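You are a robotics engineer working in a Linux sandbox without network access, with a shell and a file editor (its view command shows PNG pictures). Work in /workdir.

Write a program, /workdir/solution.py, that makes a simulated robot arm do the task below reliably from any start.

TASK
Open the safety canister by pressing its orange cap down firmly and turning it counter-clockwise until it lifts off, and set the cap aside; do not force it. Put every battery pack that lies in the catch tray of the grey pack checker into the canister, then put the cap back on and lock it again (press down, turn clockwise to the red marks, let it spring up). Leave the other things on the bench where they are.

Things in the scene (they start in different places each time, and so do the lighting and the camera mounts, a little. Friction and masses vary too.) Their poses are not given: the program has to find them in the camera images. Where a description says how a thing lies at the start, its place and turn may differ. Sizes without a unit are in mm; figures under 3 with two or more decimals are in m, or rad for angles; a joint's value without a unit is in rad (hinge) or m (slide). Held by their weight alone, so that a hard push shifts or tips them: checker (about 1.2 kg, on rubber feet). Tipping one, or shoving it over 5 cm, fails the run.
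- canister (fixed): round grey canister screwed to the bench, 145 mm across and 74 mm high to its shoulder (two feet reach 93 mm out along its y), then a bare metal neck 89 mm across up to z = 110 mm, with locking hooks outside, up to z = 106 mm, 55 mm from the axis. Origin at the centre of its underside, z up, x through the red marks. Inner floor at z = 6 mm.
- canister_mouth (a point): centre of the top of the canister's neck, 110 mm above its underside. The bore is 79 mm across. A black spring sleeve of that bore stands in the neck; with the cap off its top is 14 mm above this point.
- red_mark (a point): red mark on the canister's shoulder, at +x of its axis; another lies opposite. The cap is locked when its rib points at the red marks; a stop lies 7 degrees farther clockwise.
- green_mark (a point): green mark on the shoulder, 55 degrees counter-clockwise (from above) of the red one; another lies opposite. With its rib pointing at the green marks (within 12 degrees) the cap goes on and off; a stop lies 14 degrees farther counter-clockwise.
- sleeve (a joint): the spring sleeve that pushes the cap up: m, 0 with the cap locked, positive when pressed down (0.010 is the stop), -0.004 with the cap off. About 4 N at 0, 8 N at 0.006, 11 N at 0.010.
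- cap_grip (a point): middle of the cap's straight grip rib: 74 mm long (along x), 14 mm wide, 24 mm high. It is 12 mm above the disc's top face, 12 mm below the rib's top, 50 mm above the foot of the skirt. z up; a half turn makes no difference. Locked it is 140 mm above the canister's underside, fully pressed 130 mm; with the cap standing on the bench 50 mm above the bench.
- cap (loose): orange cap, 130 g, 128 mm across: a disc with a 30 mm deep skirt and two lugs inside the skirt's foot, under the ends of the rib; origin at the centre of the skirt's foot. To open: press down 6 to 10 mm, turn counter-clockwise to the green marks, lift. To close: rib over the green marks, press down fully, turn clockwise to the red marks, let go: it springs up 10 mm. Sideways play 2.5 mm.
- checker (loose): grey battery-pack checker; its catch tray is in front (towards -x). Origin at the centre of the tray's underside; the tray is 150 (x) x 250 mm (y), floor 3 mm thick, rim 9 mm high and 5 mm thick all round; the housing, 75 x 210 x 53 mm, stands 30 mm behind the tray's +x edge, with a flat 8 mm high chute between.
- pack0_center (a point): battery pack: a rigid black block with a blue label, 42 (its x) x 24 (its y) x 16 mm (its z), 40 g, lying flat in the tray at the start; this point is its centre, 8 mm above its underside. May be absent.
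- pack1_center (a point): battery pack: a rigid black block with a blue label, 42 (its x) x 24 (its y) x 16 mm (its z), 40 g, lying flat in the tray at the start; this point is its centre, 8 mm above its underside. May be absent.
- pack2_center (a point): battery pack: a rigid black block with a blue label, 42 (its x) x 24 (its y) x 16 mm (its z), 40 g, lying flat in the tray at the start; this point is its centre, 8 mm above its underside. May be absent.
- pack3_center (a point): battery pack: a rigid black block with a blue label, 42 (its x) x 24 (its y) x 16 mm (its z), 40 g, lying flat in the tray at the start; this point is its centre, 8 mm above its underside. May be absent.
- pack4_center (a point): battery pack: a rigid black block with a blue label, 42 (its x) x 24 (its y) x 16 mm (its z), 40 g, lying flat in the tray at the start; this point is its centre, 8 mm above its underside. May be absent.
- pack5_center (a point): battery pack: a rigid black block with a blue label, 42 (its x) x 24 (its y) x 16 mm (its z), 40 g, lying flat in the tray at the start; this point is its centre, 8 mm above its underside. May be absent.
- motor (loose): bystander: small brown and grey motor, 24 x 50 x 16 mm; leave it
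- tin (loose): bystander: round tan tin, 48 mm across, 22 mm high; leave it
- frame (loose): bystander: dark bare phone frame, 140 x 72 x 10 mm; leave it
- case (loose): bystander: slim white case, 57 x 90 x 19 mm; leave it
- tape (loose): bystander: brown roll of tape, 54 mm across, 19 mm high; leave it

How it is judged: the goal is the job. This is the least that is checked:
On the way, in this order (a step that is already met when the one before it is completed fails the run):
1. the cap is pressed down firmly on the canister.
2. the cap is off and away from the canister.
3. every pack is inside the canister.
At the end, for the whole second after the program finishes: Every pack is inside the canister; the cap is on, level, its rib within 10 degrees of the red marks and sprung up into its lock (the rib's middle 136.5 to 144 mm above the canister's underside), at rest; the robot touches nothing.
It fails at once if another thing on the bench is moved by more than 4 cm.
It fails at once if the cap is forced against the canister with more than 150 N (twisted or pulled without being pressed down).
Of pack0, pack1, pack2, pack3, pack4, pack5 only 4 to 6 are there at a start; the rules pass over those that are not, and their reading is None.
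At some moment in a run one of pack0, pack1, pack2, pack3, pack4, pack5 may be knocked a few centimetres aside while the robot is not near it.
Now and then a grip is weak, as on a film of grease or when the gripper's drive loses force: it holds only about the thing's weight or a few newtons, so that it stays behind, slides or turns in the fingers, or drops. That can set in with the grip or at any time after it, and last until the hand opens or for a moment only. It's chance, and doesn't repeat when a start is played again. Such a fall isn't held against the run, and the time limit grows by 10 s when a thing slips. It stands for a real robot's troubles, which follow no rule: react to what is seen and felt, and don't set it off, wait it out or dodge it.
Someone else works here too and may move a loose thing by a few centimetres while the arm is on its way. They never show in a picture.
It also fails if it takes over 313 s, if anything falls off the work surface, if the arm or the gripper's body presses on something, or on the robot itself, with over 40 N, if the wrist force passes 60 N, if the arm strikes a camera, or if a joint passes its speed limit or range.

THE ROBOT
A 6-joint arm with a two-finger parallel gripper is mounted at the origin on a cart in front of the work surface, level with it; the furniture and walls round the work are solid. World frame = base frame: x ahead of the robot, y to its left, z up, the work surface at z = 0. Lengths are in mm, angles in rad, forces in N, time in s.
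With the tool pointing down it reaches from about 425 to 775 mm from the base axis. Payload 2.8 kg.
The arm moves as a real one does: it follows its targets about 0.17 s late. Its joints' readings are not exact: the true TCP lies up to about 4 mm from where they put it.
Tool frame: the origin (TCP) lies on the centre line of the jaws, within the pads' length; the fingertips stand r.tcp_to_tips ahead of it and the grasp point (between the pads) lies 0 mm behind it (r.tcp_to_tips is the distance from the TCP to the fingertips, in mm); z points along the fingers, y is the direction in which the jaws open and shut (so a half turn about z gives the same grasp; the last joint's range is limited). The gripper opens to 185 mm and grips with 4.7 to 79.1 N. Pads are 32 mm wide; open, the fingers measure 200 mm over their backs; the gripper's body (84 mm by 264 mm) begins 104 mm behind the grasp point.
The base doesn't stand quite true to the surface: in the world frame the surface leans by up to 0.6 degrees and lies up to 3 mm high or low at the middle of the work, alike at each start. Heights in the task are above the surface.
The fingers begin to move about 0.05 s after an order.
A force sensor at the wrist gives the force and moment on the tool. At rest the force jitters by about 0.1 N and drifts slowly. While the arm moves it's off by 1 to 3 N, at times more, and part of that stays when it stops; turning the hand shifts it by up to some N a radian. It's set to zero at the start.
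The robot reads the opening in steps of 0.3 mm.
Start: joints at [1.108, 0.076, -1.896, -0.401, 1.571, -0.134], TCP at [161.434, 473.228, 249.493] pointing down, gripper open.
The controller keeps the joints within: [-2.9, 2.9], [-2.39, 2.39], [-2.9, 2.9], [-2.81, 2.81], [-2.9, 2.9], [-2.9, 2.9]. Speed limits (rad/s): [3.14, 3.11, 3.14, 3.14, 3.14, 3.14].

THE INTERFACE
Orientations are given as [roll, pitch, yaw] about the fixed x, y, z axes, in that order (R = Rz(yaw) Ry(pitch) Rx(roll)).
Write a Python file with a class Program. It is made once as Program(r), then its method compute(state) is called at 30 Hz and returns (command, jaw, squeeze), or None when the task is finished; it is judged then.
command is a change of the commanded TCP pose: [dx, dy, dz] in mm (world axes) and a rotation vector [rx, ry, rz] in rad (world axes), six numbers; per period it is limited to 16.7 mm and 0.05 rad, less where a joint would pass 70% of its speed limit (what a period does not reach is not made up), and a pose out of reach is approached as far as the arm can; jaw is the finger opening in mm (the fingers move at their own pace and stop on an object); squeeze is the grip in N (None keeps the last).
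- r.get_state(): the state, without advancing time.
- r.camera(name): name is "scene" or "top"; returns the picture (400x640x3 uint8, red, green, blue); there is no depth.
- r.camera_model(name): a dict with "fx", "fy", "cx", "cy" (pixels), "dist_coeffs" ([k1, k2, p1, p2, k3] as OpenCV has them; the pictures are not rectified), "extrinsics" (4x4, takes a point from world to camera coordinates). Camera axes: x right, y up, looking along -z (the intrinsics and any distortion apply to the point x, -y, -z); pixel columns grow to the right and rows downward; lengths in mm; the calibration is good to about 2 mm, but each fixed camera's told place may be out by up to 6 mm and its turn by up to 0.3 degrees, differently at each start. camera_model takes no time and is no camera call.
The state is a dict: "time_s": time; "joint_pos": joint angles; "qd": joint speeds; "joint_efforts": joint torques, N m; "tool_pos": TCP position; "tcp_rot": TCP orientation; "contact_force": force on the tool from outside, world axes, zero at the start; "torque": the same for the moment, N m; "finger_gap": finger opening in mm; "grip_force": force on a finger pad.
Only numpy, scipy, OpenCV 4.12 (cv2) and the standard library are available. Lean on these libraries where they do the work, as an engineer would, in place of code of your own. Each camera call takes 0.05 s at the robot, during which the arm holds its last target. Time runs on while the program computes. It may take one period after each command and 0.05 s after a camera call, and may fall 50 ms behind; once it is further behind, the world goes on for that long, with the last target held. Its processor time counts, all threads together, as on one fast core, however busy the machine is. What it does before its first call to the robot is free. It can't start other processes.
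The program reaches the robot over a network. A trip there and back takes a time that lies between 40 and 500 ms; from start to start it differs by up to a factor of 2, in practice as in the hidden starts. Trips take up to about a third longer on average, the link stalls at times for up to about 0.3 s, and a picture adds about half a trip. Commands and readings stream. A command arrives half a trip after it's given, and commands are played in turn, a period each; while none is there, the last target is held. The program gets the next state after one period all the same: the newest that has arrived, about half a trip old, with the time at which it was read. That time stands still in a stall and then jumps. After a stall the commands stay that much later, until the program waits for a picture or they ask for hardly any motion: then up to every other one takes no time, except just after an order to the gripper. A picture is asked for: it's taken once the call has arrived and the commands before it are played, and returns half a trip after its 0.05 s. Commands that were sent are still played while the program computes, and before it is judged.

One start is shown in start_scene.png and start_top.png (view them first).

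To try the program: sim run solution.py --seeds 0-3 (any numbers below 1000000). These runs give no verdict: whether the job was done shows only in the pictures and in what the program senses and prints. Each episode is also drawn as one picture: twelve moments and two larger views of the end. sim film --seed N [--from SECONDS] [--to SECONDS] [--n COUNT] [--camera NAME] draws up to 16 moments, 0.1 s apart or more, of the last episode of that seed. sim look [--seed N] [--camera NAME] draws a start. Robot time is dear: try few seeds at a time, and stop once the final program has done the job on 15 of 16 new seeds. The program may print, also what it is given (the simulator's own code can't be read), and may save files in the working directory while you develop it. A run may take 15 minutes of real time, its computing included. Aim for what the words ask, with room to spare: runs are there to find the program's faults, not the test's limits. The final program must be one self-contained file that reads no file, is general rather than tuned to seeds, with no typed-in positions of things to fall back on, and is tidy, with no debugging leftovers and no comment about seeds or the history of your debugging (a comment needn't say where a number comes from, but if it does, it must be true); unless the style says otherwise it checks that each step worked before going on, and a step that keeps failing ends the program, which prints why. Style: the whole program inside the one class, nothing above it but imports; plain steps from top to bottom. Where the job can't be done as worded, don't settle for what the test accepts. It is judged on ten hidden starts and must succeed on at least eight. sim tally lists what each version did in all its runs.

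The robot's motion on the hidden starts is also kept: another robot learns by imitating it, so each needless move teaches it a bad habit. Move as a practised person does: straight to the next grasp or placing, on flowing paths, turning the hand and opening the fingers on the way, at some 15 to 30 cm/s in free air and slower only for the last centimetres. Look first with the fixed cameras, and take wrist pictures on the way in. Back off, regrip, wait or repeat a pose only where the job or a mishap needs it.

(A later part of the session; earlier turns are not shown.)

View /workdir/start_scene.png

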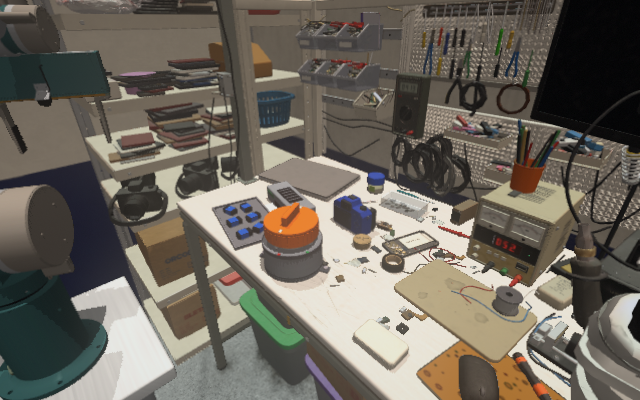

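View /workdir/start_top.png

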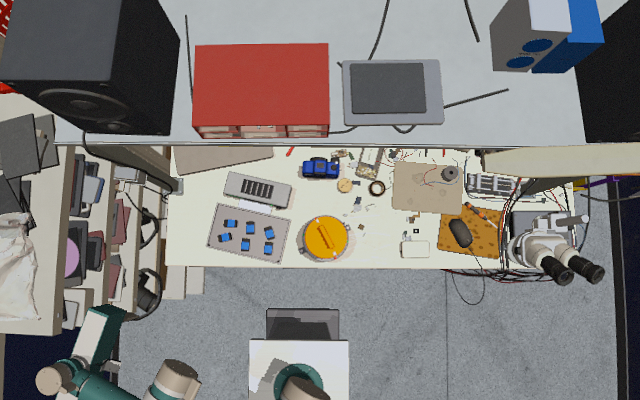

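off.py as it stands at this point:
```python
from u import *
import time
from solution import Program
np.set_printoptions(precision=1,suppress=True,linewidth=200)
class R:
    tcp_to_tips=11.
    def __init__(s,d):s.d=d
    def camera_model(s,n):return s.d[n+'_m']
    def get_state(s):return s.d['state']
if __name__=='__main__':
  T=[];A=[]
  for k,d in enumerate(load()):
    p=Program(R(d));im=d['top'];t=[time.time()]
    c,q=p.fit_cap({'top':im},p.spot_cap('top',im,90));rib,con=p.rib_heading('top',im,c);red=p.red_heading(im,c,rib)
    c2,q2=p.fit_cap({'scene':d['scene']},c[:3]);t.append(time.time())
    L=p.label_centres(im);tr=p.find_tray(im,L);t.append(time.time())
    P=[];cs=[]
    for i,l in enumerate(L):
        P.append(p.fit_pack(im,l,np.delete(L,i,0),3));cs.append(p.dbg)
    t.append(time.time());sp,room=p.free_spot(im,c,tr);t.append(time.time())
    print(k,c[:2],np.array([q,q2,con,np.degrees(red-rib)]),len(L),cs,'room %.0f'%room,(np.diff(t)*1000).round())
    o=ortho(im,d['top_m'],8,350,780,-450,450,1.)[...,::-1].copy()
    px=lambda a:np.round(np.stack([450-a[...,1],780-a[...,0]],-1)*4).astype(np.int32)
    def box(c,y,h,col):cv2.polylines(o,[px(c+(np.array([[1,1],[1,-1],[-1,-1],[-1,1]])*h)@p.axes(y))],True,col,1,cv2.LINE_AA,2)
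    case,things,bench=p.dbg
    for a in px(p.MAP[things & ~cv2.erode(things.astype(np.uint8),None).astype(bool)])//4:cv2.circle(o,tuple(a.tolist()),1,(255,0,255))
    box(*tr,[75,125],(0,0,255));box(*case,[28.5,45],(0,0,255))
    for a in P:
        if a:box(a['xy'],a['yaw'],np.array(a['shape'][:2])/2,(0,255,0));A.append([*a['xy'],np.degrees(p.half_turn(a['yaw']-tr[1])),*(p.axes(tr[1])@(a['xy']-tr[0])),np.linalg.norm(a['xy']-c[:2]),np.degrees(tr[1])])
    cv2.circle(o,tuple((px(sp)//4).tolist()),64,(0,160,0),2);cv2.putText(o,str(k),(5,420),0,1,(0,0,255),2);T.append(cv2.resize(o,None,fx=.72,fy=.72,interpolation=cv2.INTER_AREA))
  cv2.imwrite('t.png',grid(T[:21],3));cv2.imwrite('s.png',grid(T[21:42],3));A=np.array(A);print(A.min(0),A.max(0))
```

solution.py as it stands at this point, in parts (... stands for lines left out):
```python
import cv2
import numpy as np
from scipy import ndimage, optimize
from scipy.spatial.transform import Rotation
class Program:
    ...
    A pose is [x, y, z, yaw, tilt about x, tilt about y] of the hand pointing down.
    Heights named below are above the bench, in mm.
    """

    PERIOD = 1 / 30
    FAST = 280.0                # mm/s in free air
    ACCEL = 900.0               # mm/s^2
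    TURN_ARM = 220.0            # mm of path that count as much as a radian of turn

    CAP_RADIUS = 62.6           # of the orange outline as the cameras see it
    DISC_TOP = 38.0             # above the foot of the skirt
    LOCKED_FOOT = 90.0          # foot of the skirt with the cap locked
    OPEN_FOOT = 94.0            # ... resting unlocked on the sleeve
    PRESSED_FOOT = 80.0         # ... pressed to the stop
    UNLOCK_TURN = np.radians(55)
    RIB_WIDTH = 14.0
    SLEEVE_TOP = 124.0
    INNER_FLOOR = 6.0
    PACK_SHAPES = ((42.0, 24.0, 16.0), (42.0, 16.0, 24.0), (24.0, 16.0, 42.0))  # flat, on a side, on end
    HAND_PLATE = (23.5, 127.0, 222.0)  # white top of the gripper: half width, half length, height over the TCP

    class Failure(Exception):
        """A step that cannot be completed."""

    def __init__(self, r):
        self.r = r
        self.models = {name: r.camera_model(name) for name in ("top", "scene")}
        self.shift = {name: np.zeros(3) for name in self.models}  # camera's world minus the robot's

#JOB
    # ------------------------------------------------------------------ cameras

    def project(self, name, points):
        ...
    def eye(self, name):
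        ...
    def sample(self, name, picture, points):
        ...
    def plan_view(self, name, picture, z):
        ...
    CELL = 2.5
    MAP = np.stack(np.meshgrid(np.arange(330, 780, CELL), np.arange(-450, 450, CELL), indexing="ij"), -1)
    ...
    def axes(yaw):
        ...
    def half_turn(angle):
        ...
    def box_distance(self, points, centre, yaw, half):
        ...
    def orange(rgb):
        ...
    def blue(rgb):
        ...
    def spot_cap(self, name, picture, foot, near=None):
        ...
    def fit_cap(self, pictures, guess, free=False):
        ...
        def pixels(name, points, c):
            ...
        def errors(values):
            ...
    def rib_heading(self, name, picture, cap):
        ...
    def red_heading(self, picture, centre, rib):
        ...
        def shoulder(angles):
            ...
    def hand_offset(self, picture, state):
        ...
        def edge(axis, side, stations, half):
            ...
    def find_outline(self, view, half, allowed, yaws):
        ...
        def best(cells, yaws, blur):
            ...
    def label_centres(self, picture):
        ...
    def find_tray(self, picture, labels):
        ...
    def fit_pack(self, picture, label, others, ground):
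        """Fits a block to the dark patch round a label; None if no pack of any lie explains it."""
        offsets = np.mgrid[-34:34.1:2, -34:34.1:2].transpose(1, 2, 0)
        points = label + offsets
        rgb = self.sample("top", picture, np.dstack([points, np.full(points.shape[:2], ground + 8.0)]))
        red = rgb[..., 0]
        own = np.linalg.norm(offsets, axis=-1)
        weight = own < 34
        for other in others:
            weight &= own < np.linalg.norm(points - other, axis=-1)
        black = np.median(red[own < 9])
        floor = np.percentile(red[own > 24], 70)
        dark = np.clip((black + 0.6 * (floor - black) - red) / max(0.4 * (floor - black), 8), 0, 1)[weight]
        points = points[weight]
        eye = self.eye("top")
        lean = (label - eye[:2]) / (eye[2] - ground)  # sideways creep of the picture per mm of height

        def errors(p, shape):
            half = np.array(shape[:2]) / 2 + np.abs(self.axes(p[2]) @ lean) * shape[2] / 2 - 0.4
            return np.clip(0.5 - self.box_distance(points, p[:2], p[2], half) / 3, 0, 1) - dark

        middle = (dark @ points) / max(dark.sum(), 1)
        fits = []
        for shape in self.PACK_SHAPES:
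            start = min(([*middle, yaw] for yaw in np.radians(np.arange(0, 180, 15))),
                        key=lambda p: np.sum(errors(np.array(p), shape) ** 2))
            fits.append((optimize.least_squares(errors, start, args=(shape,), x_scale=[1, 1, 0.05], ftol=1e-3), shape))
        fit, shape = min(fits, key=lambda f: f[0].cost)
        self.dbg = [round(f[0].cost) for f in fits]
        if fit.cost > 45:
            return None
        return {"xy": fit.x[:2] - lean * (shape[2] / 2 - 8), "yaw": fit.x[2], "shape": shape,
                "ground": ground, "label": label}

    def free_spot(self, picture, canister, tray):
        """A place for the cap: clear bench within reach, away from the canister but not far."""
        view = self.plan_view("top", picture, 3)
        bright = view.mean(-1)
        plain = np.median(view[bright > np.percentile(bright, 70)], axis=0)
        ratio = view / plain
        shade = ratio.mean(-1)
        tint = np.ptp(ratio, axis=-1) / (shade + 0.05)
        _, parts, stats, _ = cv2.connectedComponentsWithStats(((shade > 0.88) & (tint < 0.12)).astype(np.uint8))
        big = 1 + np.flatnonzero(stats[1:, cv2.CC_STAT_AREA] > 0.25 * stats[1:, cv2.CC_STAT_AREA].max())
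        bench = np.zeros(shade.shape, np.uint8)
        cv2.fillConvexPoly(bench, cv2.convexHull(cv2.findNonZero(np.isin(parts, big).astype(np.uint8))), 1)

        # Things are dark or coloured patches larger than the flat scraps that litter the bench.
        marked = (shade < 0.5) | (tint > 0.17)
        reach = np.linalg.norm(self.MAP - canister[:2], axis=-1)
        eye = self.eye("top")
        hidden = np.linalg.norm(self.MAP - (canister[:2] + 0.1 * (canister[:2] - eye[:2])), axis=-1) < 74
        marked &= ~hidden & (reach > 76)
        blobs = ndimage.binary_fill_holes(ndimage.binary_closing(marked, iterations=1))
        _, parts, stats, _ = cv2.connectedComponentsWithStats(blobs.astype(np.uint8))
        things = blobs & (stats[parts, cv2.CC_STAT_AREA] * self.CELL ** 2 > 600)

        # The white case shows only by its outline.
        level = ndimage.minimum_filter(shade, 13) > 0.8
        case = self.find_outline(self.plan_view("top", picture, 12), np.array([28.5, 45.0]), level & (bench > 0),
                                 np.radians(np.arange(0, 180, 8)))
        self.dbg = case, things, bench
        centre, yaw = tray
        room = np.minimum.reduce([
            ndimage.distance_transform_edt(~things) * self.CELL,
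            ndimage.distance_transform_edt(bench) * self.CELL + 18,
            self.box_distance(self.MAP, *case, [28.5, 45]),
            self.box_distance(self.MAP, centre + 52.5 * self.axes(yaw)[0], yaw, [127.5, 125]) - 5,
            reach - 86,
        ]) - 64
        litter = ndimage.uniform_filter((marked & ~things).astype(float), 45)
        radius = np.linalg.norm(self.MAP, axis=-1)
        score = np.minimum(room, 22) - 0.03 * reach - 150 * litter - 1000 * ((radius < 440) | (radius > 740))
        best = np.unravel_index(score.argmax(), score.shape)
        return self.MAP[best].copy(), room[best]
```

```bash
cd /workdir; cat > job.txt <<'E'
        self.tips = float(r.tcp_to_tips)
        self.state = r.get_state()
        self.pose = np.r_[self.state["tool_pos"], self.state["tcp_rot"][2], 0, 0]  # as commanded
        self.speed = 0.0
        self.jaw, self.squeeze = float(self.state["finger_gap"]), 12.0
        self.held = None        # width of the thing in the fingers
        self.force_zero = np.zeros(3)
        self.level = 0.0        # the bench's height in the robot's coordinates
        self.calibrated = False
        self.steps = self.job()

    def compute(self, state):
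        self.state = state
        try:
            target = next(self.steps)
        except StopIteration:
            return None
        except self.Failure as why:
            print("Stopped:", why)
            return None
        move = target[:3] - self.pose[:3]
        turn = (self.attitude(target) * self.attitude(self.pose).inv()).as_rotvec()
        self.pose = target.copy()
        return [*move, *turn], self.jaw, self.squeeze

    # ------------------------------------------------------------------ the job

    def job(self):
        self.look_at_bench()
        yield from self.open_canister()
        yield from self.fill_canister()
        yield from self.close_canister()
        print(f"Done: {self.total} packs in the canister, cap locked.")

    def look_at_bench(self):
        """Finds the canister, the packs and a place for the cap."""
        top, scene = self.r.camera("top"), self.r.camera("scene")
        cap, match = self.fit_cap({"top": top}, self.spot_cap("top", top, self.LOCKED_FOOT))
        from_side, side_match = self.fit_cap({"scene": scene}, cap)
        if min(match, side_match) < 0.4:
            raise self.Failure("the cap is not to be seen")
        rib = self.rib_heading("top", top, cap)[0]
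        self.red = self.red_heading(top, cap, rib)

        # Until the hand has been seen, trust each camera half.
        self.shift["top"][:2] = (cap - from_side)[:2] / 2
        self.shift["scene"] = -self.shift["top"]
        self.canister = (cap + from_side)[:2] / 2
        self.cap, self.rib = np.r_[self.canister, cap[2:]], rib

        labels = self.label_centres(top)
        if len(labels) == 0:
            raise self.Failure("no packs are to be seen")
        self.tray = self.find_tray(top, labels)
        self.packs = [p for p in self.fit_packs(top, labels) if self.in_tray(p["xy"])]
        self.total = len(self.packs)
        self.spot, room = self.free_spot(top, self.canister, self.tray)
        if room < 0:
            raise self.Failure("the bench has no room for the cap")
        self.label_bias = np.zeros(2)
        seen = [s for s in (self.label_slip(scene, p, self.packs) for p in self.packs) if s is not None]
        if seen:
            self.label_bias = np.median(seen, axis=0)

    def calibrate(self):
        """Ties the cameras to the robot by a picture of the resting hand above the cap."""
        yield from self.settle()
        self.pose[:3] = self.state["tool_pos"]
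        for _ in range(3):
            offset = self.hand_offset(self.r.camera("top"), self.r.get_state())
            if offset is not None:
                break
        else:
            raise self.Failure("the top camera does not show the hand")
        for name in self.shift:
            self.shift[name] = self.shift[name] + offset
        places = [self.canister, self.cap[:2], self.spot, self.tray[0]]
        for xy in places + [p[key] for p in self.packs for key in ("xy", "label")]:
            xy -= offset[:2]
        self.calibrated = True

    def open_canister(self):
        for _ in range(self.TRIES):
            try:
                if self.cap_is_seated():
                    yield from self.reach_seated_cap(self.red + self.UNLOCK_TURN)
                    yield from self.press_cap()
                    yield from self.turn_cap(self.red + self.UNLOCK_TURN)
                else:
                    yield from self.grip_loose_cap()
                yield from self.set_cap_aside()
                return
            except self.Mishap as what:
                yield from self.recover(what)
                yield from self.look_for_cap()
                if self.cap_is_aside():
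                    return
        raise self.Failure("the cap would not come off")

    def fill_canister(self):
        pile, inside, mishaps = self.INNER_FLOOR, 0, 0
        while inside < self.total:
            if not self.packs:
                raise self.Failure(f"{self.total - inside} of the packs cannot be found")
            pack, grasp = self.choose_grasp()
            try:
                yield from self.pick_pack(pack, grasp)
                yield from self.put_pack(pack, grasp, pile)
                pile, inside = pile + pack["shape"][2], inside + 1
                if inside < self.total:
                    self.update_packs(self.r.camera("top"))
                    if len(self.packs) != self.total - inside:
                        yield from self.look_for_packs()
            except self.Mishap as what:
                mishaps += 1
                if mishaps > 2 * self.TRIES:
                    raise self.Failure(f"the packs keep giving trouble: {what}")
                over_mouth = self.held and np.linalg.norm(self.state["tool_pos"][:2] - self.canister) < 70
                yield from self.recover(what)
                yield from self.look_for_packs()
                if over_mouth and len(self.packs) < self.total - inside:  # it fell in
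                    pile, inside = pile + pack["shape"][2], inside + 1

    def close_canister(self):
        for _ in range(self.TRIES + 1):
            try:
                if self.cap_is_seated():
                    yield from self.reach_seated_cap(self.red)
                else:
                    yield from self.grip_loose_cap()
                    if not (yield from self.line_up_cap()):
                        print("The cap hangs askew in the fingers: setting it down to grip it anew.")
                        yield from self.set_cap_aside()
                        yield from self.look_for_cap()
                        continue
                    yield from self.lower_cap()
                yield from self.press_cap()
                yield from self.turn_cap(self.red)
                yield from self.let_cap_spring_up()
                return
            except self.Mishap as what:
                yield from self.recover(what)
                yield from self.look_for_cap()
                if self.cap_is_locked():
                    return
        raise self.Failure("the cap would not lock")

    def recover(self, what):
        """Lets go of whatever is still in the fingers."""
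        print(f"At {self.state['time_s']:.1f} s: {what}.")
        self.held = None
        self.jaw = max(self.jaw, self.state["finger_gap"] + 8)
        yield from self.wait(0.2)

    # ------------------------------------------------------------------ handling the cap

    def on_disc(self, foot):
        """Height of the TCP with the fingertips on the disc of a cap whose foot is at the given height."""
        return self.level + foot + self.DISC_TOP + self.tips

    def cap_is_seated(self):
        return (np.linalg.norm(self.cap[:2] - self.canister) < 7 and self.cap[2] < self.OPEN_FOOT + 6
                and np.linalg.norm(self.cap[3:]) < 0.09)

    def cap_is_aside(self):
        return (np.linalg.norm(self.cap[:2] - self.canister) > 150 and self.cap[2] < 4
                and np.linalg.norm(self.cap[3:]) < 0.07)

    def cap_is_locked(self):
        return (self.cap_is_seated() and self.cap[2] > self.LOCKED_FOOT - 3.5
                and abs(self.half_turn(self.rib - self.red)) < np.radians(7))

    def reach_seated_cap(self, goal):
        """Brings the open fingers astride the rib of the cap on the canister."""
        yaw = self.nearest_yaw(self.rib, self.canister, self.half_turn(goal - self.rib))
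        self.jaw = 52
        height = self.on_disc(self.cap[2])
        yield from self.travel(self.route([*self.canister, height + 17, yaw, 0, 0], clear=height + 50))
        if not self.calibrated:
            yield from self.calibrate()
        self.force_zero = self.state["contact_force"].copy()
        self.jaw = 30
        yield from self.travel([(self.moved(xy=self.canister, z=height + 5), 60, 0)], end=25)

    def press_cap(self):
        """Presses the cap to its stop with the fingertips, gripping the rib on the way."""
        stop = self.on_disc(self.PRESSED_FOOT)
        if self.held is None:
            if not (yield from self.creep(stop - 6, 25, 5.5)):
                raise self.Mishap("the cap is not under the fingers")
        self.jaw, self.squeeze = 0, 5.0  # so loosely that the fingertips settle on the disc
        if not (yield from self.creep(stop - 8, 10, 18)):
            raise self.Mishap("the cap's stop was not felt")
        self.stop_height = self.state["tool_pos"][2]
        if self.stop_height > stop + (2.5 if self.pressed_before else 7):
            self.jaw = 30
            raise self.Mishap("the cap will not go fully down")
        if not self.pressed_before:
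            self.level, self.pressed_before = self.stop_height - stop, True
        self.squeeze = 45.0
        yield self.moved(z=self.stop_height + 0.2)
        yield from self.wait(0.2)
        if abs(self.state["finger_gap"] - self.RIB_WIDTH) > 3:
            raise self.Mishap("the rib is not in the fingers")
        self.held = self.RIB_WIDTH

    def turn_cap(self, heading):
        """Turns the pressed cap about the canister's axis, giving way to sideways force."""
        angle = self.half_turn(heading - self.pose[3])
        count = int((0.3 + abs(angle)) / self.PERIOD)
        share = np.linspace(0, 1, count + 1)
        torque_zero = self.state["torque"][2]
        for step in np.r_[np.diff(share * share * (3 - 2 * share)) * angle, np.zeros(5)]:
            force = self.force()
            if abs(self.state["torque"][2] - torque_zero) > 1.5 or np.linalg.norm(force) > 40:
                self.jaw = 30
                raise self.Mishap("the cap resists turning")
            side = np.linalg.norm(force[:2])
            xy = self.canister + (self.pose[:2] - self.canister) @ self.axes(step)
            xy += force[:2] / max(side, 1) * 0.015 * np.clip(side - 6, 0, 15)
            too_high = self.state["tool_pos"][2] > self.stop_height + 1.5
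            z = self.pose[2] + 0.006 * np.clip(force[2] - 17, 0, 15) - 0.03 * too_high
            yield self.moved(xy=xy, z=z, yaw=self.pose[3] + step)
        yield from self.arrive(4.0)
        if abs(self.state["finger_gap"] - self.RIB_WIDTH) > 2.5:
            raise self.Mishap("the rib twisted in the fingers")
        self.squeeze = 20.0

    def set_cap_aside(self):
        """Lifts the gripped cap, carries it to the free spot and lets go when it stands."""
        yaw = self.pose[3]
        while not self.hand_fits(self.spot, yaw):
            yaw += 0.1 * np.sign(self.half_turn(np.pi / 2 - yaw))
            if abs(self.half_turn(np.pi / 2 - yaw)) < 0.1:
                break
        rest = self.on_disc(0)
        legs = self.route([*self.spot, rest + 5, yaw, 0, 0], clear=self.on_disc(self.SLEEVE_TOP + 32), rounding=28)
        if self.pose[2] < self.on_disc(self.OPEN_FOOT) and np.linalg.norm(self.pose[:2] - self.canister) < 10:
            legs.insert(0, (self.moved(z=self.on_disc(self.OPEN_FOOT + 10)), 60, 0))  # past the hooks
        legs.insert(-1, (np.r_[self.spot, rest + 22, yaw, 0, 0], self.FAST, 0))
        legs[-1] = (legs[-1][0], 50, 0)
        yield from self.travel(legs, end=12, limit=22)
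        if not (yield from self.creep(rest - 6, 12, 3)):
            raise self.Mishap("the bench was not felt under the cap")
        touch = self.state["tool_pos"].copy()
        yield self.moved(z=touch[2])
        self.held, self.jaw = None, 44
        self.cap, self.rib = np.r_[touch[:2], 0, 0, 0], yaw
        self.bench_touch = (touch[:2], np.clip(touch[2] - rest, -2, 2))
        yield from self.wait(0.1)
        seen, match = self.fit_cap({"scene": self.r.camera("scene")}, self.cap)
        if match > 0.3 and np.linalg.norm(seen[:2] - touch[:2]) < 8:
            self.cap_bias = seen[:2] - touch[:2]

    def grip_loose_cap(self):
        """Grips the rib of the cap where it stands or leans, after a last look on the way down."""
        for _ in range(self.TRIES):
            yaw = self.nearest_yaw(self.rib, self.cap[:2])
            axis = Rotation.from_rotvec([*self.cap[3:], 0]).apply([0, 0, 1])
            flat = self.cap[2] == 0
            gap = 1.0 if flat else 7.0  # between fingertips and disc
            base = self.cap[:3] + [0, 0, self.level + flat * self.bench_touch[1]]
            grip, above = (np.r_[base + axis * (self.DISC_TOP + self.tips + h), yaw, self.cap[3:]] for h in (gap, 55))
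            yield from self.travel(self.route(above), jaw=48)
            if not flat:
                break
            scene = self.r.camera("scene")
            seen, match = self.fit_cap({"scene": scene}, self.cap)
            if match > 0.3 and np.linalg.norm(seen[:2] - self.cap_bias - self.cap[:2]) < 5:
                break
            if self.cap_is_fresh and match <= 0.3:
                break
            print("The cap has been moved.")
            seen, match = self.fit_cap({"scene": scene}, self.spot_cap("scene", scene, 0, self.cap))
            rib, contrast = self.rib_heading("scene", scene, seen)
            if match > 0.7 and contrast > 0.2:
                self.cap[:2], self.rib = seen[:2] - self.cap_bias, rib
            else:
                yield from self.look_for_cap()
        self.force_zero = self.state["contact_force"].copy()
        near = grip + np.r_[axis * 12, 0, 0, 0]
        yield from self.travel([(near, 150, 0), (grip, 40 if flat else 12, 0)], limit=12)
        yield from self.close_on(self.RIB_WIDTH, 20.0)
        self.hang = self.DISC_TOP + self.tips + gap  # of the skirt's foot under the TCP

    def line_up_cap(self):
        """Carries the cap over the neck and measures how it hangs; false if it is askew."""
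        yaw = self.nearest_yaw(self.red + self.UNLOCK_TURN, self.canister, -self.UNLOCK_TURN)
        foot = self.SLEEVE_TOP + 14
        over = [*self.canister, self.level + foot + self.hang, yaw, 0, 0]
        yield from self.travel(self.route(over, clear=over[2] + 8, rounding=30))
        yield from self.settle()
        self.force_zero = self.state["contact_force"].copy()
        pictures = {name: self.r.camera(name) for name in ("scene", "top")}
        tcp = self.r.get_state()["tool_pos"]
        expected = np.r_[tcp[:2], tcp[2] - self.level - self.hang, 0, 0]
        seen, match = self.fit_cap({"scene": pictures["scene"]}, expected)
        loose, _ = self.fit_cap(pictures, seen, free=True)
        self.dbg = expected, seen, match, loose, _
        if np.linalg.norm(loose[3:]) > np.radians(4) or abs(loose[2] - expected[2]) > 3 or match < 0.5:
            return False
        self.correction = self.canister - seen[:2]
        return np.linalg.norm(self.correction) < 12

    def lower_cap(self):
        """Lowers the lined-up cap over the hooks onto the sleeve."""
        xy = self.pose[:2] + self.correction
        heights = self.level + self.hang + np.array([self.SLEEVE_TOP + 6, self.OPEN_FOOT + 3, self.OPEN_FOOT - 7])
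        try:
            yield from self.travel([(self.moved(xy=xy, z=heights[0]), 40, 3), (self.moved(xy=xy, z=heights[1]), 35, 0)],
                                   end=25, limit=14)
        except self.Mishap:
            if self.state["finger_gap"] > self.RIB_WIDTH - 4:
                yield from self.set_cap_aside()
            raise
        self.squeeze = 5.0
        yield from self.creep(heights[2], 25, 14)

    def let_cap_spring_up(self):
        """Rises with the cap, lets go, and checks that it has come up into its lock."""
        self.held, self.jaw = None, 40
        up = self.on_disc(self.LOCKED_FOOT)
        yield from self.travel([(self.moved(z=up + 2), 40, 0), (self.moved(z=up + 75), 200, 0)], limit=30)
        yield from self.settle()
        scene = self.r.camera("scene")
        fits = [self.fit_cap({"scene": scene}, [*self.canister, z]) for z in (self.LOCKED_FOOT, self.PRESSED_FOOT)]
        self.cap = min(fits, key=lambda f: np.linalg.norm(f[0][:2] - self.canister))[0]
        self.rib, contrast = self.rib_heading("scene", scene, self.cap)
        self.dbg = fits, np.degrees(self.half_turn(self.rib - self.red)), contrast
        if not self.cap_is_locked():
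            raise self.Mishap("the cap does not look locked")

    def look_for_cap(self):
        """Moves the hand out of the way and finds the cap, however it lies."""
        scene = self.r.camera("scene")
        rough = self.spot_cap("top", self.r.camera("top"), 45, self.pose)
        ring = np.array([[0, 0], [90, 0], [-90, 0], [0, 90], [0, -90]])
        yield from self.clear_view(np.vstack([rough[:2] + ring, self.pose[:2] + ring]))
        pictures = {name: self.r.camera(name) for name in ("top", "scene")}
        fits = []
        for foot in (0, 45, self.LOCKED_FOOT, self.SLEEVE_TOP):
            guess, _ = self.fit_cap({"top": pictures["top"]}, self.spot_cap("top", pictures["top"], foot))
            fits.append(self.fit_cap(pictures, guess, free=True))
        self.cap, match = max(fits, key=lambda f: f[1])
        self.rib, contrast = self.rib_heading("top", pictures["top"], self.cap)
        self.dbg = fits, contrast
        if match < 0.45:
            raise self.Failure("the cap cannot be found")
        if contrast < 0.12 or np.linalg.norm(self.cap[3:]) > np.radians(45):
            raise self.Failure("the cap lies so that its rib cannot be gripped")
        if self.cap[2] < 4 and np.linalg.norm(self.cap[3:]) < 0.05:  # flat on the bench
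            self.cap, _ = self.fit_cap({"top": pictures["top"]}, [*self.cap[:2], 0])
            seen, match = self.fit_cap({"scene": pictures["scene"]}, self.cap)
            self.cap_bias = seen[:2] - self.cap[:2]
        self.cap_is_fresh = True

    # ------------------------------------------------------------------ handling the packs

    def in_tray(self, xy):
        return self.box_distance(xy, *self.tray, [75, 125]) < 0

    def housing_distance(self, points):
        centre, yaw = self.tray
        return self.box_distance(points, centre + 142.5 * self.axes(yaw)[0], yaw, [37.5, 105])

    def fit_packs(self, picture, labels, known=()):
        """The packs that go with the labels; those that have not moved are taken from the known ones."""
        packs, eye = [], self.eye("top")
        for i, label in enumerate(labels):
            same = [p for p in known if np.linalg.norm(p["label"] - label) < 2]
            if same:
                packs.append(same[0])
                continue

            def at(z):
                return label + (eye[:2] - label) * (z - 18) / (eye[2] - 18)

            if self.cap_is_aside() or not self.cap_is_seated():
                if np.linalg.norm(at(self.SLEEVE_TOP) - self.canister) < 42:  # seen through the mouth
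                    continue
            if np.linalg.norm(at(90) - self.canister) < 73:
                ground = 74.0
            elif self.housing_distance(at(69)) < 0:
                ground = 53.0
            elif np.linalg.norm(at(54) - self.cap[:2]) < 62:
                ground = self.cap[2] + self.DISC_TOP
            else:
                ground = 3.0 if self.in_tray(label) else 0.0
            pack = self.fit_pack(picture, at(ground + 15), np.delete(labels, i, 0), ground)
            if pack and all(np.linalg.norm(pack["xy"] - p["xy"]) > 10 for p in packs):
                packs.append(dict(pack, label=label.copy()))
        return packs

    def update_packs(self, picture):
        """Brings the list of packs up to date wherever the hand does not hide the bench."""
        labels = self.label_centres(picture)
        labels = labels[~self.hand_hides(self.pose, labels, 30)]
        hidden = [p for p in self.packs if self.hand_hides(self.pose, p["label"][None], 27)[0]]
        seen = self.fit_packs(picture, labels, self.packs)
        edge = [p for p in self.packs if self.hand_hides(self.pose, p["label"][None], 33)[0]
                and not any(p is q for q in hidden + seen)]
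        for pack in self.packs:
            pack["fresh"] = False
        self.packs = hidden + edge + seen

    def look_for_packs(self):
        """Moves the hand out of the way and finds the tray and every pack outside the canister anew."""
        centre, yaw = self.tray
        corners = centre + np.array([[60, 110], [60, -110], [-60, 110], [-60, -110], [0, 0]]) @ self.axes(yaw)
        ring = np.array([[90, 0], [-90, 0], [0, 90], [0, -90]])
        wanted = [p["xy"] for p in self.packs]
        for area in ([*corners, *wanted], [*corners, *(self.canister + ring)], [*(self.canister + 2 * ring)]):
            yield from self.clear_view(np.array(area))
            picture = self.r.camera("top")
            if not self.hand_hides(self.pose, corners, 0).any():
                self.tray = self.find_tray(picture, [centre])
            self.update_packs(picture)
            if len(self.packs) >= self.missing():
                break
        for pack in self.packs:
            pack["fresh"] = True

    def choose_grasp(self):
        """The pack to take next and how: the grasp with room for the fingers and the least turning."""
        options = []
        for pack in self.packs:
            length, width, height = pack["shape"]
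            for turn, span, penalty in ((0, width, 0), (np.pi / 2, length, 3)):
                yaw = self.nearest_yaw(pack["yaw"] + turn, pack["xy"])
                for slide in (0, -7, 7) if turn == 0 else (0,):
                    for spare in (8, 5):
                        xy = pack["xy"] + slide * self.axes(yaw)[0]
                        outline = [[a, s * (span / 2 + b)] for a in (-16, -8, 0, 8, 16) for s in (1, -1)
                                   for b in (1, spare, spare + 7.5)]
                        fingers = xy + np.array(outline) @ self.axes(yaw)
                        rooms = [self.box_distance(fingers, p["xy"], p["yaw"], np.array(p["shape"][:2]) / 2).min()
                                 for p in self.packs if p is not pack]
                        from_axis = np.linalg.norm(fingers - self.canister, axis=1).min()
                        rooms.append(from_axis - (56 if pack["ground"] > 60 else 74))
                        if pack["ground"] < 30:
                            rooms.append(self.housing_distance(fingers).min())
                            rooms.append(np.linalg.norm(fingers - self.cap[:2], axis=1).min() - 64)
                        on_rim = np.abs(self.box_distance(fingers, *self.tray, [72.5, 122.5])).min() < 6
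                        tips = max(pack["ground"] + max(height - 11, 5), 12 * on_rim)
                        score = (2 * min(*rooms, spare - 1, 5) - penalty - on_rim - 0.15 * abs(slide) + 0.1 * spare
                                 - 0.5 * abs(yaw - self.pose[3]) - 0.003 * np.linalg.norm(xy - self.canister)
                                 - 50 * (not self.hand_fits(xy, yaw)))
                        options.append((score, pack, {"xy": xy, "yaw": yaw, "tips": tips, "span": span,
                                                      "opening": span + 2 * spare, "room": min(rooms)}))
        return max(options, key=lambda o: o[0])[1:]

    def pick_pack(self, pack, grasp):
        """Flies to the pack, makes sure on the way down that it still lies there, and grips it."""
        floor = self.level + self.tips
        top = pack["ground"] + pack["shape"][2]
        above = np.r_[grasp["xy"], floor + top + 34, grasp["yaw"], 0, 0]
        yield from self.travel(self.route(above), jaw=grasp["opening"])
        slip = self.label_slip(self.r.camera("scene"), pack, self.packs)
        confirmed = slip is not None and np.linalg.norm(slip) < 1.6
        self.dbg = slip, grasp
        if slip is not None and not confirmed and not pack.get("fresh"):
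            raise self.Mishap("a pack has been moved")
        self.force_zero = self.state["contact_force"].copy()
        sure = confirmed and grasp["room"] > 3
        yield from self.travel([(self.moved(z=floor + top + 4), 150, 0),
                                (self.moved(z=floor + grasp["tips"]), 60 if sure else 13, 0)], limit=7)
        yield from self.close_on(grasp["span"], 12.0)
        self.packs = [p for p in self.packs if p is not pack]

    def put_pack(self, pack, grasp, pile):
        """Carries the pack into the canister and lets go just above the pile."""
        hang = self.tips + grasp["tips"] - pack["ground"]  # of its underside below the TCP
        lowest = self.SLEEVE_TOP + 9 - self.HAND_REACH
        height = self.level + max(pile + 3 + hang, lowest)
        release = np.r_[self.canister + grasp["xy"] - pack["xy"], height, grasp["yaw"], 0, 0]
        legs = self.route(release, clear=self.level + self.SLEEVE_TOP + hang + 36, rounding=32)
        legs[-1:] = [(release + [0, 0, 14, 0, 0, 0], 170, 0), (release, 50, 0)]
        try:
            yield from self.travel(legs, limit=10)
            yield from self.arrive(2.0)
        except self.Mishap:
            here = self.state["tool_pos"]
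            inside = (np.linalg.norm(here[:2] - self.canister) < 15
                      and here[2] - hang < self.level + self.SLEEVE_TOP - 22)
            if not inside:
                raise
        self.held, self.jaw = None, grasp["span"] + 7
        yield from self.wait(0.1)

    # ------------------------------------------------------------------ motion

    @staticmethod
    def attitude(pose):
        return Rotation.from_rotvec([pose[4], pose[5], 0]) * Rotation.from_euler("z", pose[3])

    def moved(self, xy=None, z=None, yaw=None):
        """The commanded pose with some of its parts replaced."""
        pose = self.pose.copy()
        for part, value in ((slice(0, 2), xy), (2, z), (3, yaw)):
            if value is not None:
                pose[part] = value
        return pose

    def force(self):
        return self.state["contact_force"] - self.force_zero

    def nearest_yaw(self, heading, xy, then=0.0):
        """The hand's yaw for a heading, least turned but with the last joint in range, also after a further turn."""
        bearing = np.arctan2(xy[1], xy[0])
        yaws = bearing + self.half_turn(heading - bearing) + np.array([0, np.pi, -np.pi])
        usable = [y for y in yaws if max(abs(y - bearing), abs(y + then - bearing)) < 2.55]
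        return min(usable, key=lambda y: abs(y - self.pose[3]))

    def hand_fits(self, xy, yaw):
        """Whether the gripper's body keeps clear of the rack and the post at the bench's left end."""
        corners = xy + np.array([[30, 132], [-30, 132], [30, -132], [-30, -132]]) @ self.axes(yaw)
        return not np.any((corners[:, 1] > 490) | ((corners[:, 0] > 605) & (corners[:, 1] > 412)))

    def hand_hides(self, pose, points, margin):
        """Which points on the bench the gripper or the forearm would hide from the top camera."""
        eye = self.eye("top")

        def at(height):
            return points + (eye[:2] - points) * (pose[2] + height) / eye[2]

        hidden = np.zeros(len(points), bool)
        for height in (self.HAND_REACH, 160, self.HAND_PLATE[2]):
            hidden |= self.box_distance(at(height), pose[:2], pose[3], [30, 133]) < margin
        forearm = [np.linalg.norm(pose[:2]) / 2, 0]
        for height in (260, 360):
            hidden |= self.box_distance(at(height), pose[:2] / 2, np.arctan2(pose[1], pose[0]), forearm) < 45 + margin
        return hidden

    def clear_view(self, points):
        """Moves the hand, by the shortest way, to where it does not hide the points."""
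        height = self.on_disc(self.SLEEVE_TOP + 12)
        poses = [np.r_[radius * self.axes(bearing)[0], height, yaw, 0, 0]
                 for bearing in np.radians(np.arange(-36, 45, 3)) for radius in (450, 500)
                 for yaw in (self.pose[3], self.nearest_yaw(np.pi / 2, self.axes(bearing)[0]))
                 if abs(yaw - bearing) < 2.55]
        poses = [p for p in poses if self.hand_fits(p[:2], p[3])]
        best = min(poses, key=lambda p: 1000 * self.hand_hides(p, points, 35).sum()
                   + np.linalg.norm(p[:2] - self.pose[:2]) + 60 * abs(p[3] - self.pose[3]))
        yield from self.travel(self.route(best, clear=height))
        yield from self.settle()

    def route(self, goal, clear=None, rounding=35):
        """Legs (pose, speed, rounding of the corner) that go up, across and down to the goal.

        Without a height to cross at, the open fingers clear the canister and the cap where they lie on the way.
        """
        goal, here = np.array(goal, float), self.pose
        line = np.linspace(here[:2], goal[:2], 25)
        if np.linalg.norm(goal[:2] - here[:2]) < 1:
            return [(goal, self.FAST, 0)]
        if clear is None:
            tops = [0.0]
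            if np.linalg.norm(line - self.canister, axis=1).min() < 110:
                tops.append(self.SLEEVE_TOP)
            if np.linalg.norm(line - self.cap[:2], axis=1).min() < 110:
                tops.append(self.cap[2] + 62)
            clear = max(self.level + self.tips + max(tops) + 35, goal[2])
        start, end = here.copy(), goal.copy()
        start[2], end[2] = max(clear, here[2]), max(clear, goal[2])
        legs = []
        if start[2] > here[2] + 1:
            legs.append((start, self.FAST, rounding if self.near_canister(here) else 90))
        if np.linalg.norm(line, axis=1).min() < 420:  # swing round the base
            middle = (start + end) / 2
            middle[:2] *= 490 / np.linalg.norm(middle[:2])
            legs.append((middle, self.FAST, 200))
        if end[2] > goal[2] + 1:
            legs.append((end, self.FAST, rounding if self.near_canister(goal) else 90))
        return legs + [(goal, self.FAST, 0)]

    def near_canister(self, pose):
        return np.linalg.norm(pose[:2] - self.canister) < 200

    def travel(self, legs, end=0.0, limit=25.0, jaw=None):
        """Follows the legs with rounded corners and limited acceleration, watching force and grip.

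        end is the speed at the last pose; jaw is an opening to take once the fingers are out of the canister.
        """
        weights = np.array([1, 1, 1, self.TURN_ARM, self.TURN_ARM, self.TURN_ARM])
        corners = [self.pose * weights] + [np.asarray(leg[0]) * weights for leg in legs]
        points, caps = [corners[0]], [self.speed]

        def extend(new, speed):
            for point in new:
                if np.linalg.norm(point - points[-1]) > 0.05:
                    points.append(point)
                    caps.append(speed)

        for i, (_, speed, rounding) in enumerate(legs, 1):
            corner, curve = corners[i], corners[i][None]
            if rounding and i < len(legs):
                back, ahead = points[-1] - corner, corners[i + 1] - corner
                room = np.linalg.norm(ahead) * (0.65 if legs[i][2] else 1)
                entry = corner + back * min(1, rounding / max(np.linalg.norm(back), 1e-6))
                leave = corner + ahead * min(rounding, room) / max(np.linalg.norm(ahead), 1e-6)
                u = np.linspace(0, 1, 25)[:, None]
                curve = (1 - u) ** 2 * entry + 2 * u * (1 - u) * corner + u ** 2 * leave
            extend(np.linspace(points[-1], curve[0], 3 + int(np.linalg.norm(curve[0] - points[-1]) / 2)), speed)
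            extend(curve, speed)
        if len(points) < 3:
            return
        points, speeds = np.array(points), np.array(caps, float)
        chords = np.diff(points, axis=0)
        lengths = np.linalg.norm(chords, axis=1)
        bend = np.linalg.norm(np.diff(chords / lengths[:, None], axis=0), axis=1) / (lengths[1:] + lengths[:-1]) * 2
        speeds[1:-1] = np.minimum(speeds[1:-1], np.sqrt(1.5 * self.ACCEL / (bend + 1e-9)))
        speeds[-1] = end
        for i in range(len(lengths)):
            speeds[i + 1] = min(speeds[i + 1], np.sqrt(speeds[i] ** 2 + 2 * self.ACCEL * lengths[i]))
        for i in reversed(range(len(lengths))):
            speeds[i] = min(speeds[i], np.sqrt(speeds[i + 1] ** 2 + 2 * self.ACCEL * lengths[i]))
        times = np.r_[0, np.cumsum(2 * lengths / (speeds[1:] + speeds[:-1]))]

        self.speed = 0.0
        for t in np.linspace(0, times[-1], int(np.ceil(times[-1] / self.PERIOD)) + 1)[1:]:
            yield from self.watch(limit)
            in_bore = np.linalg.norm(self.pose[:2] - self.canister) < 30
            if jaw is not None and not in_bore:
                self.jaw = jaw
            yield np.array([np.interp(t, times, column) for column in points.T]) / weights
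        self.speed = end

    def watch(self, limit):
        """Raises a Mishap if the held thing is gone or the hand has met something, after easing off."""
        if self.held and self.state["finger_gap"] < self.held - 5:
            raise self.Mishap("it slipped out of the fingers")
        force = self.force()
        if abs(force[2]) > limit or np.linalg.norm(force) > limit + 8:
            back = np.clip(self.state["tool_pos"] + np.sign(force) * (np.abs(force) > 4) - self.pose[:3], -28, 28)
            for _ in range(3):
                yield self.pose + np.r_[back / 3, 0, 0, 0]
            raise self.Mishap("the hand met something")

    def creep(self, lowest, speed, force):
        """Goes straight down until the upward force is reached (true) or the lowest height (false)."""
        self.speed = 0.0
        while self.pose[2] > lowest:
            if self.force()[2] > force:
                return True
            lead = self.state["tool_pos"][2] - self.pose[2]  # grows when the link stalls
            yield self.moved(z=self.pose[2] - speed * self.PERIOD * (lead < 1.5 + 0.35 * max(speed, 15)))
        return False

    def close_on(self, width, squeeze):
        """Shuts the fingers once the hand is there and checks that they hold a thing of that width."""
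        yield from self.arrive(2.5)
        opening = self.state["finger_gap"]
        self.jaw, self.squeeze = 0, squeeze
        gaps = []
        for _ in range(30):
            yield self.pose
            gaps.append(self.state["finger_gap"])
            if self.state["grip_force"] > 0.7 * squeeze and len(gaps) > 2 and np.ptp(gaps[-2:]) < 0.5:
                break
        if abs(gaps[-1] - width) > 4:
            self.jaw = opening
            raise self.Mishap(f"the fingers closed to {gaps[-1]:.0f} mm instead of {width:.0f}")
        self.held = width

    def wait(self, seconds):
        for _ in range(round(seconds / self.PERIOD)):
            yield self.pose

    def arrive(self, tolerance):
        """Waits until the arm has caught up with its target."""
        for _ in range(45):
            lag = abs(self.half_turn(self.state["tcp_rot"][2] - self.pose[3]))
            if np.linalg.norm(self.state["tool_pos"] - self.pose[:3]) < tolerance and lag < 0.03:
                return
            yield self.pose

    def settle(self):
        """Waits until the arm is at rest."""
        yield from self.arrive(2.5)
        for _ in range(15):
            if np.abs(self.state["qd"]).max() < 0.012:
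                return
            yield self.pose

E
python3 - <<'E'
s=open('solution.py').read()
s=s.replace("#JOB\n",open('job.txt').read())
s=s.replace("# camera's world minus the robot's\n\n","# camera's world minus the robot's\n")
s=s.replace('''        """A step that cannot be completed."""
''','''        """A step that cannot be completed."""

    class Mishap(Exception):
        """Something went wrong that a fresh look and another try can mend."""
''')
s=s.replace("    TURN_ARM =","    TRIES = 4\n    TURN_ARM =")
s=s.replace("    HAND_PLATE =","    HAND_REACH = 104.0          # from the TCP back to the gripper's body\n    HAND_PLATE =")
s=s.replace("        self.calibrated = False\n","""        self.bench_touch = (None, 0.0)
        self.cap_bias = np.zeros(2)
        self.cap_is_fresh = False
        self.calibrated = False
        self.pressed_before = False
""")
s=s.replace("pile, inside, mishaps = self.INNER_FLOOR, 0, 0","pile, self.inside, mishaps = self.INNER_FLOOR, 0, 0")
a=s.index("    def fill_canister");b=s.index("    def close_canister")
import re
s=s[:a]+re.sub(r'(?<![\w.])inside','self.inside',s[a:b])+s[b:]
s=s.replace("self.missing()","self.total - self.inside")
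# pack fit with label term
s=s.replace('''        points = points[weight]
        eye''','''        blue = np.clip(((rgb[..., 2] - red) / np.median((rgb[..., 2] - red)[own < 9]).clip(40) - 0.2) / 0.6, 0, 1)[weight]
        points = points[weight]
        eye''')
s=s.replace('''            return np.clip(0.5 - self.box_distance(points, p[:2], p[2], half) / 3, 0, 1) - dark
''','''            body = np.clip(0.5 - self.box_distance(points, p[:2], p[2], half) / 3, 0, 1) - dark
            along = self.axes(p[2])[0]
            band = p[:2] + along * np.clip((label - p[:2]) @ along, -4, 4)
            band = np.clip(0.5 - self.box_distance(points, band, p[2], [12, half[1] - 0.5]) / 3, 0, 1)
            return np.r_[np.where(body < 0, 0.5 * body, body), band * (shape[2] < 40) - blue]  # shadows are dark too
''')
s=s.replace('''"shape": shape,
                "ground": ground, "label": label}
''','''"shape": shape, "ground": ground}

    def label_slip(self, picture, pack, packs):
        """How far (pixels) the scene camera sees a pack's label from where it should be; None if it is hidden."""
        zoom, size, search = 4, 22, 6
        middle = self.project("scene", [*pack["xy"], pack["ground"] + 8]) + self.label_bias
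        corner = np.round(middle).astype(int) - size
        drawing = np.zeros((2 * size * zoom, 2 * size * zoom), np.uint8)

        def draw(outline, low, high, value):
            solid = np.vstack([np.c_[outline, np.full(len(outline), z)] for z in (low, high)])
            uv = (self.project("scene", solid) + self.label_bias - corner + 0.5) * zoom - 0.5
            cv2.fillConvexPoly(drawing, cv2.convexHull(np.round(uv).astype(np.int32)), value)

        signs = np.array([[1, 1], [1, -1], [-1, -1], [-1, 1]])
        ring = np.array([self.axes(a)[0] for a in np.arange(0, 6.28, 0.26)])
        eye = self.eye("scene")[:2]
        for p in sorted(packs, key=lambda p: -np.linalg.norm(p["xy"] - eye)):
            (length, width, height), axes = p["shape"], self.axes(p["yaw"])
            band = np.clip((p["label"] - p["xy"]) @ axes[0], -3, 3)
            near = np.sign((eye - p["xy"]) @ axes[0])
            for low, high, value in ((-near * length / 2, band - near * 12, 0),
                                     (band - near * 12, band + near * 12, 255 if p is pack else 128),
                                     (band + near * 12, near * length / 2, 0)):
                outline = p["xy"] + ([(low + high) / 2, 0] + signs * [(high - low) / 2, width / 2 - 0.5]) @ axes
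                draw(outline, p["ground"], p["ground"] + height, value)
        whole = np.sum(drawing == 255)
        draw(self.canister + 75 * ring, 0, 76, 0)
        draw(self.canister + 52 * ring, 76, self.SLEEVE_TOP, 0)
        draw(self.cap[:2] + 65 * ring, self.cap[2], self.cap[2] + self.DISC_TOP, 0)
        draw(self.cap[:2] + signs * [38, 8] @ self.axes(self.rib), self.cap[2], self.cap[2] + 62, 0)
        if whole == 0 or np.sum(drawing == 255) < 0.7 * whole:
            return None
        expected = cv2.resize((drawing > 0).astype(np.float32), None, fx=1 / zoom, fy=1 / zoom, interpolation=cv2.INTER_AREA)
        rgb = cv2.getRectSubPix(picture, (2 * size, 2 * size), tuple(corner + size - 0.5)).astype(np.float32)
        seen = np.clip(((rgb[..., 2] - rgb[..., 0]) / (rgb[..., 2] + 15) - 0.15) / 0.3, 0, 1)
        inner = slice(size - 9, size + 9)
        cost = cv2.matchTemplate(seen[size - 9 - search:size + 9 + search, size - 9 - search:size + 9 + search],
                                 expected[inner, inner], cv2.TM_SQDIFF)
        cost = cv2.resize(cost, None, fx=zoom, fy=zoom, interpolation=cv2.INTER_CUBIC)
        least, _, where, _ = cv2.minMaxLoc(cost)
        self.dbg2 = least / np.sum(expected[inner, inner] ** 2)
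        if least > 0.6 * np.sum(expected[inner, inner] ** 2):
            return np.full(2, float(search))
        return (np.array(where) + 0.5) / zoom - 0.5 - search
''')
a=s.index("        # Things are dark or");b=s.index("        best = np.unravel_index(score.argmax(), score.shape)\n        return self.MAP[best]")
s=s[:a]+'''        # Things are dark, coloured or patterned patches larger than the flat scraps that litter the bench.
        pattern = cv2.morphologyEx(shade, cv2.MORPH_BLACKHAT, np.ones((7, 7))) > 0.2
        reach = np.linalg.norm(self.MAP - canister, axis=-1)
        hidden = np.linalg.norm(self.MAP - (canister + 0.1 * (canister - self.eye("top")[:2])), axis=-1) < 76
        marked = ((shade < 0.45) | (tint > 0.17) | pattern) & ~hidden & (reach > 80)
        blobs = ndimage.binary_opening(ndimage.binary_closing(marked, np.ones((3, 3))), np.ones((2, 2)))
        _, parts, stats, _ = cv2.connectedComponentsWithStats(blobs.astype(np.uint8))
        things = blobs & (stats[parts, cv2.CC_STAT_AREA] * self.CELL ** 2 > 520)
        centre, yaw = tray
        room = np.minimum.reduce([
            ndimage.distance_transform_edt(~things) * self.CELL - 3,
            ndimage.distance_transform_edt(bench) * self.CELL + 18,
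            self.box_distance(self.MAP, centre + 52.5 * self.axes(yaw)[0], yaw, [127.5, 125]),
            reach - 84,
        ])

        # The white case shows only by its outline, round a plain patch.
        bare = (room > 14) & (ndimage.uniform_filter(marked.astype(float), 15) < 0.03)
        case = self.find_outline(self.plan_view("top", picture, 14), np.array([28.5, 45.0]), bare,
                                 np.radians(np.arange(0, 180, 8)))
        self.dbg = case, things, bench
        room = np.minimum(room, self.box_distance(self.MAP, *case, [28.5, 45])) - 64
        litter = ndimage.uniform_filter((marked & ~things).astype(float), 45)
        radius = np.linalg.norm(self.MAP, axis=-1)
        usable = (radius > 440) & (radius < 740) & (np.abs(self.MAP[..., 1]) < 400)
        score = np.minimum(room, 8) + 0.5 * np.minimum(room, 20) - 0.03 * reach - 60 * litter - 1000 * ~usable
'''+s[b:]
open('solution.py','w').write(s)
o=open('off.py').read()
a=o.index("    c,q=p.fit_cap");b=o.index("    o=ortho")
o=o[:a]+'''    class RR(R):
        def camera(s,n):return d[n]
    p=Program(RR(d));p.look_at_bench();t.append(time.time());c=p.canister;tr=p.tray;P=p.packs;sp=p.spot
    sp,room=p.free_spot(im,c,tr);keep=p.dbg;cs=[]
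    for a in P:
        p.fit_pack(im,a['label'],[b['label'] for b in P if b is not a],3);cs.append(p.dbg[:2])
    sl=[]
    for a in P:
        v=p.label_slip(d['scene'],a,P);sl.append('-' if v is None else '%.1f/%.1f'%(np.linalg.norm(v),p.dbg2))
    print(k,len(P),cs,'room %.0f'%room,p.label_bias,*sl,'%.2f'%(t[1]-t[0]));p.dbg=keep
    d=dict(d);m=dict(d['top_m']);E=m['extrinsics'].copy();E[:3,3]+=E[:3,:3]@p.shift['top'];m['extrinsics']=E;d['top_m']=m
'''+o[b:]
open('off.py','w').write(o)
E
OMP_NUM_THREADS=1 python3 off.py | cut -c1-190
```

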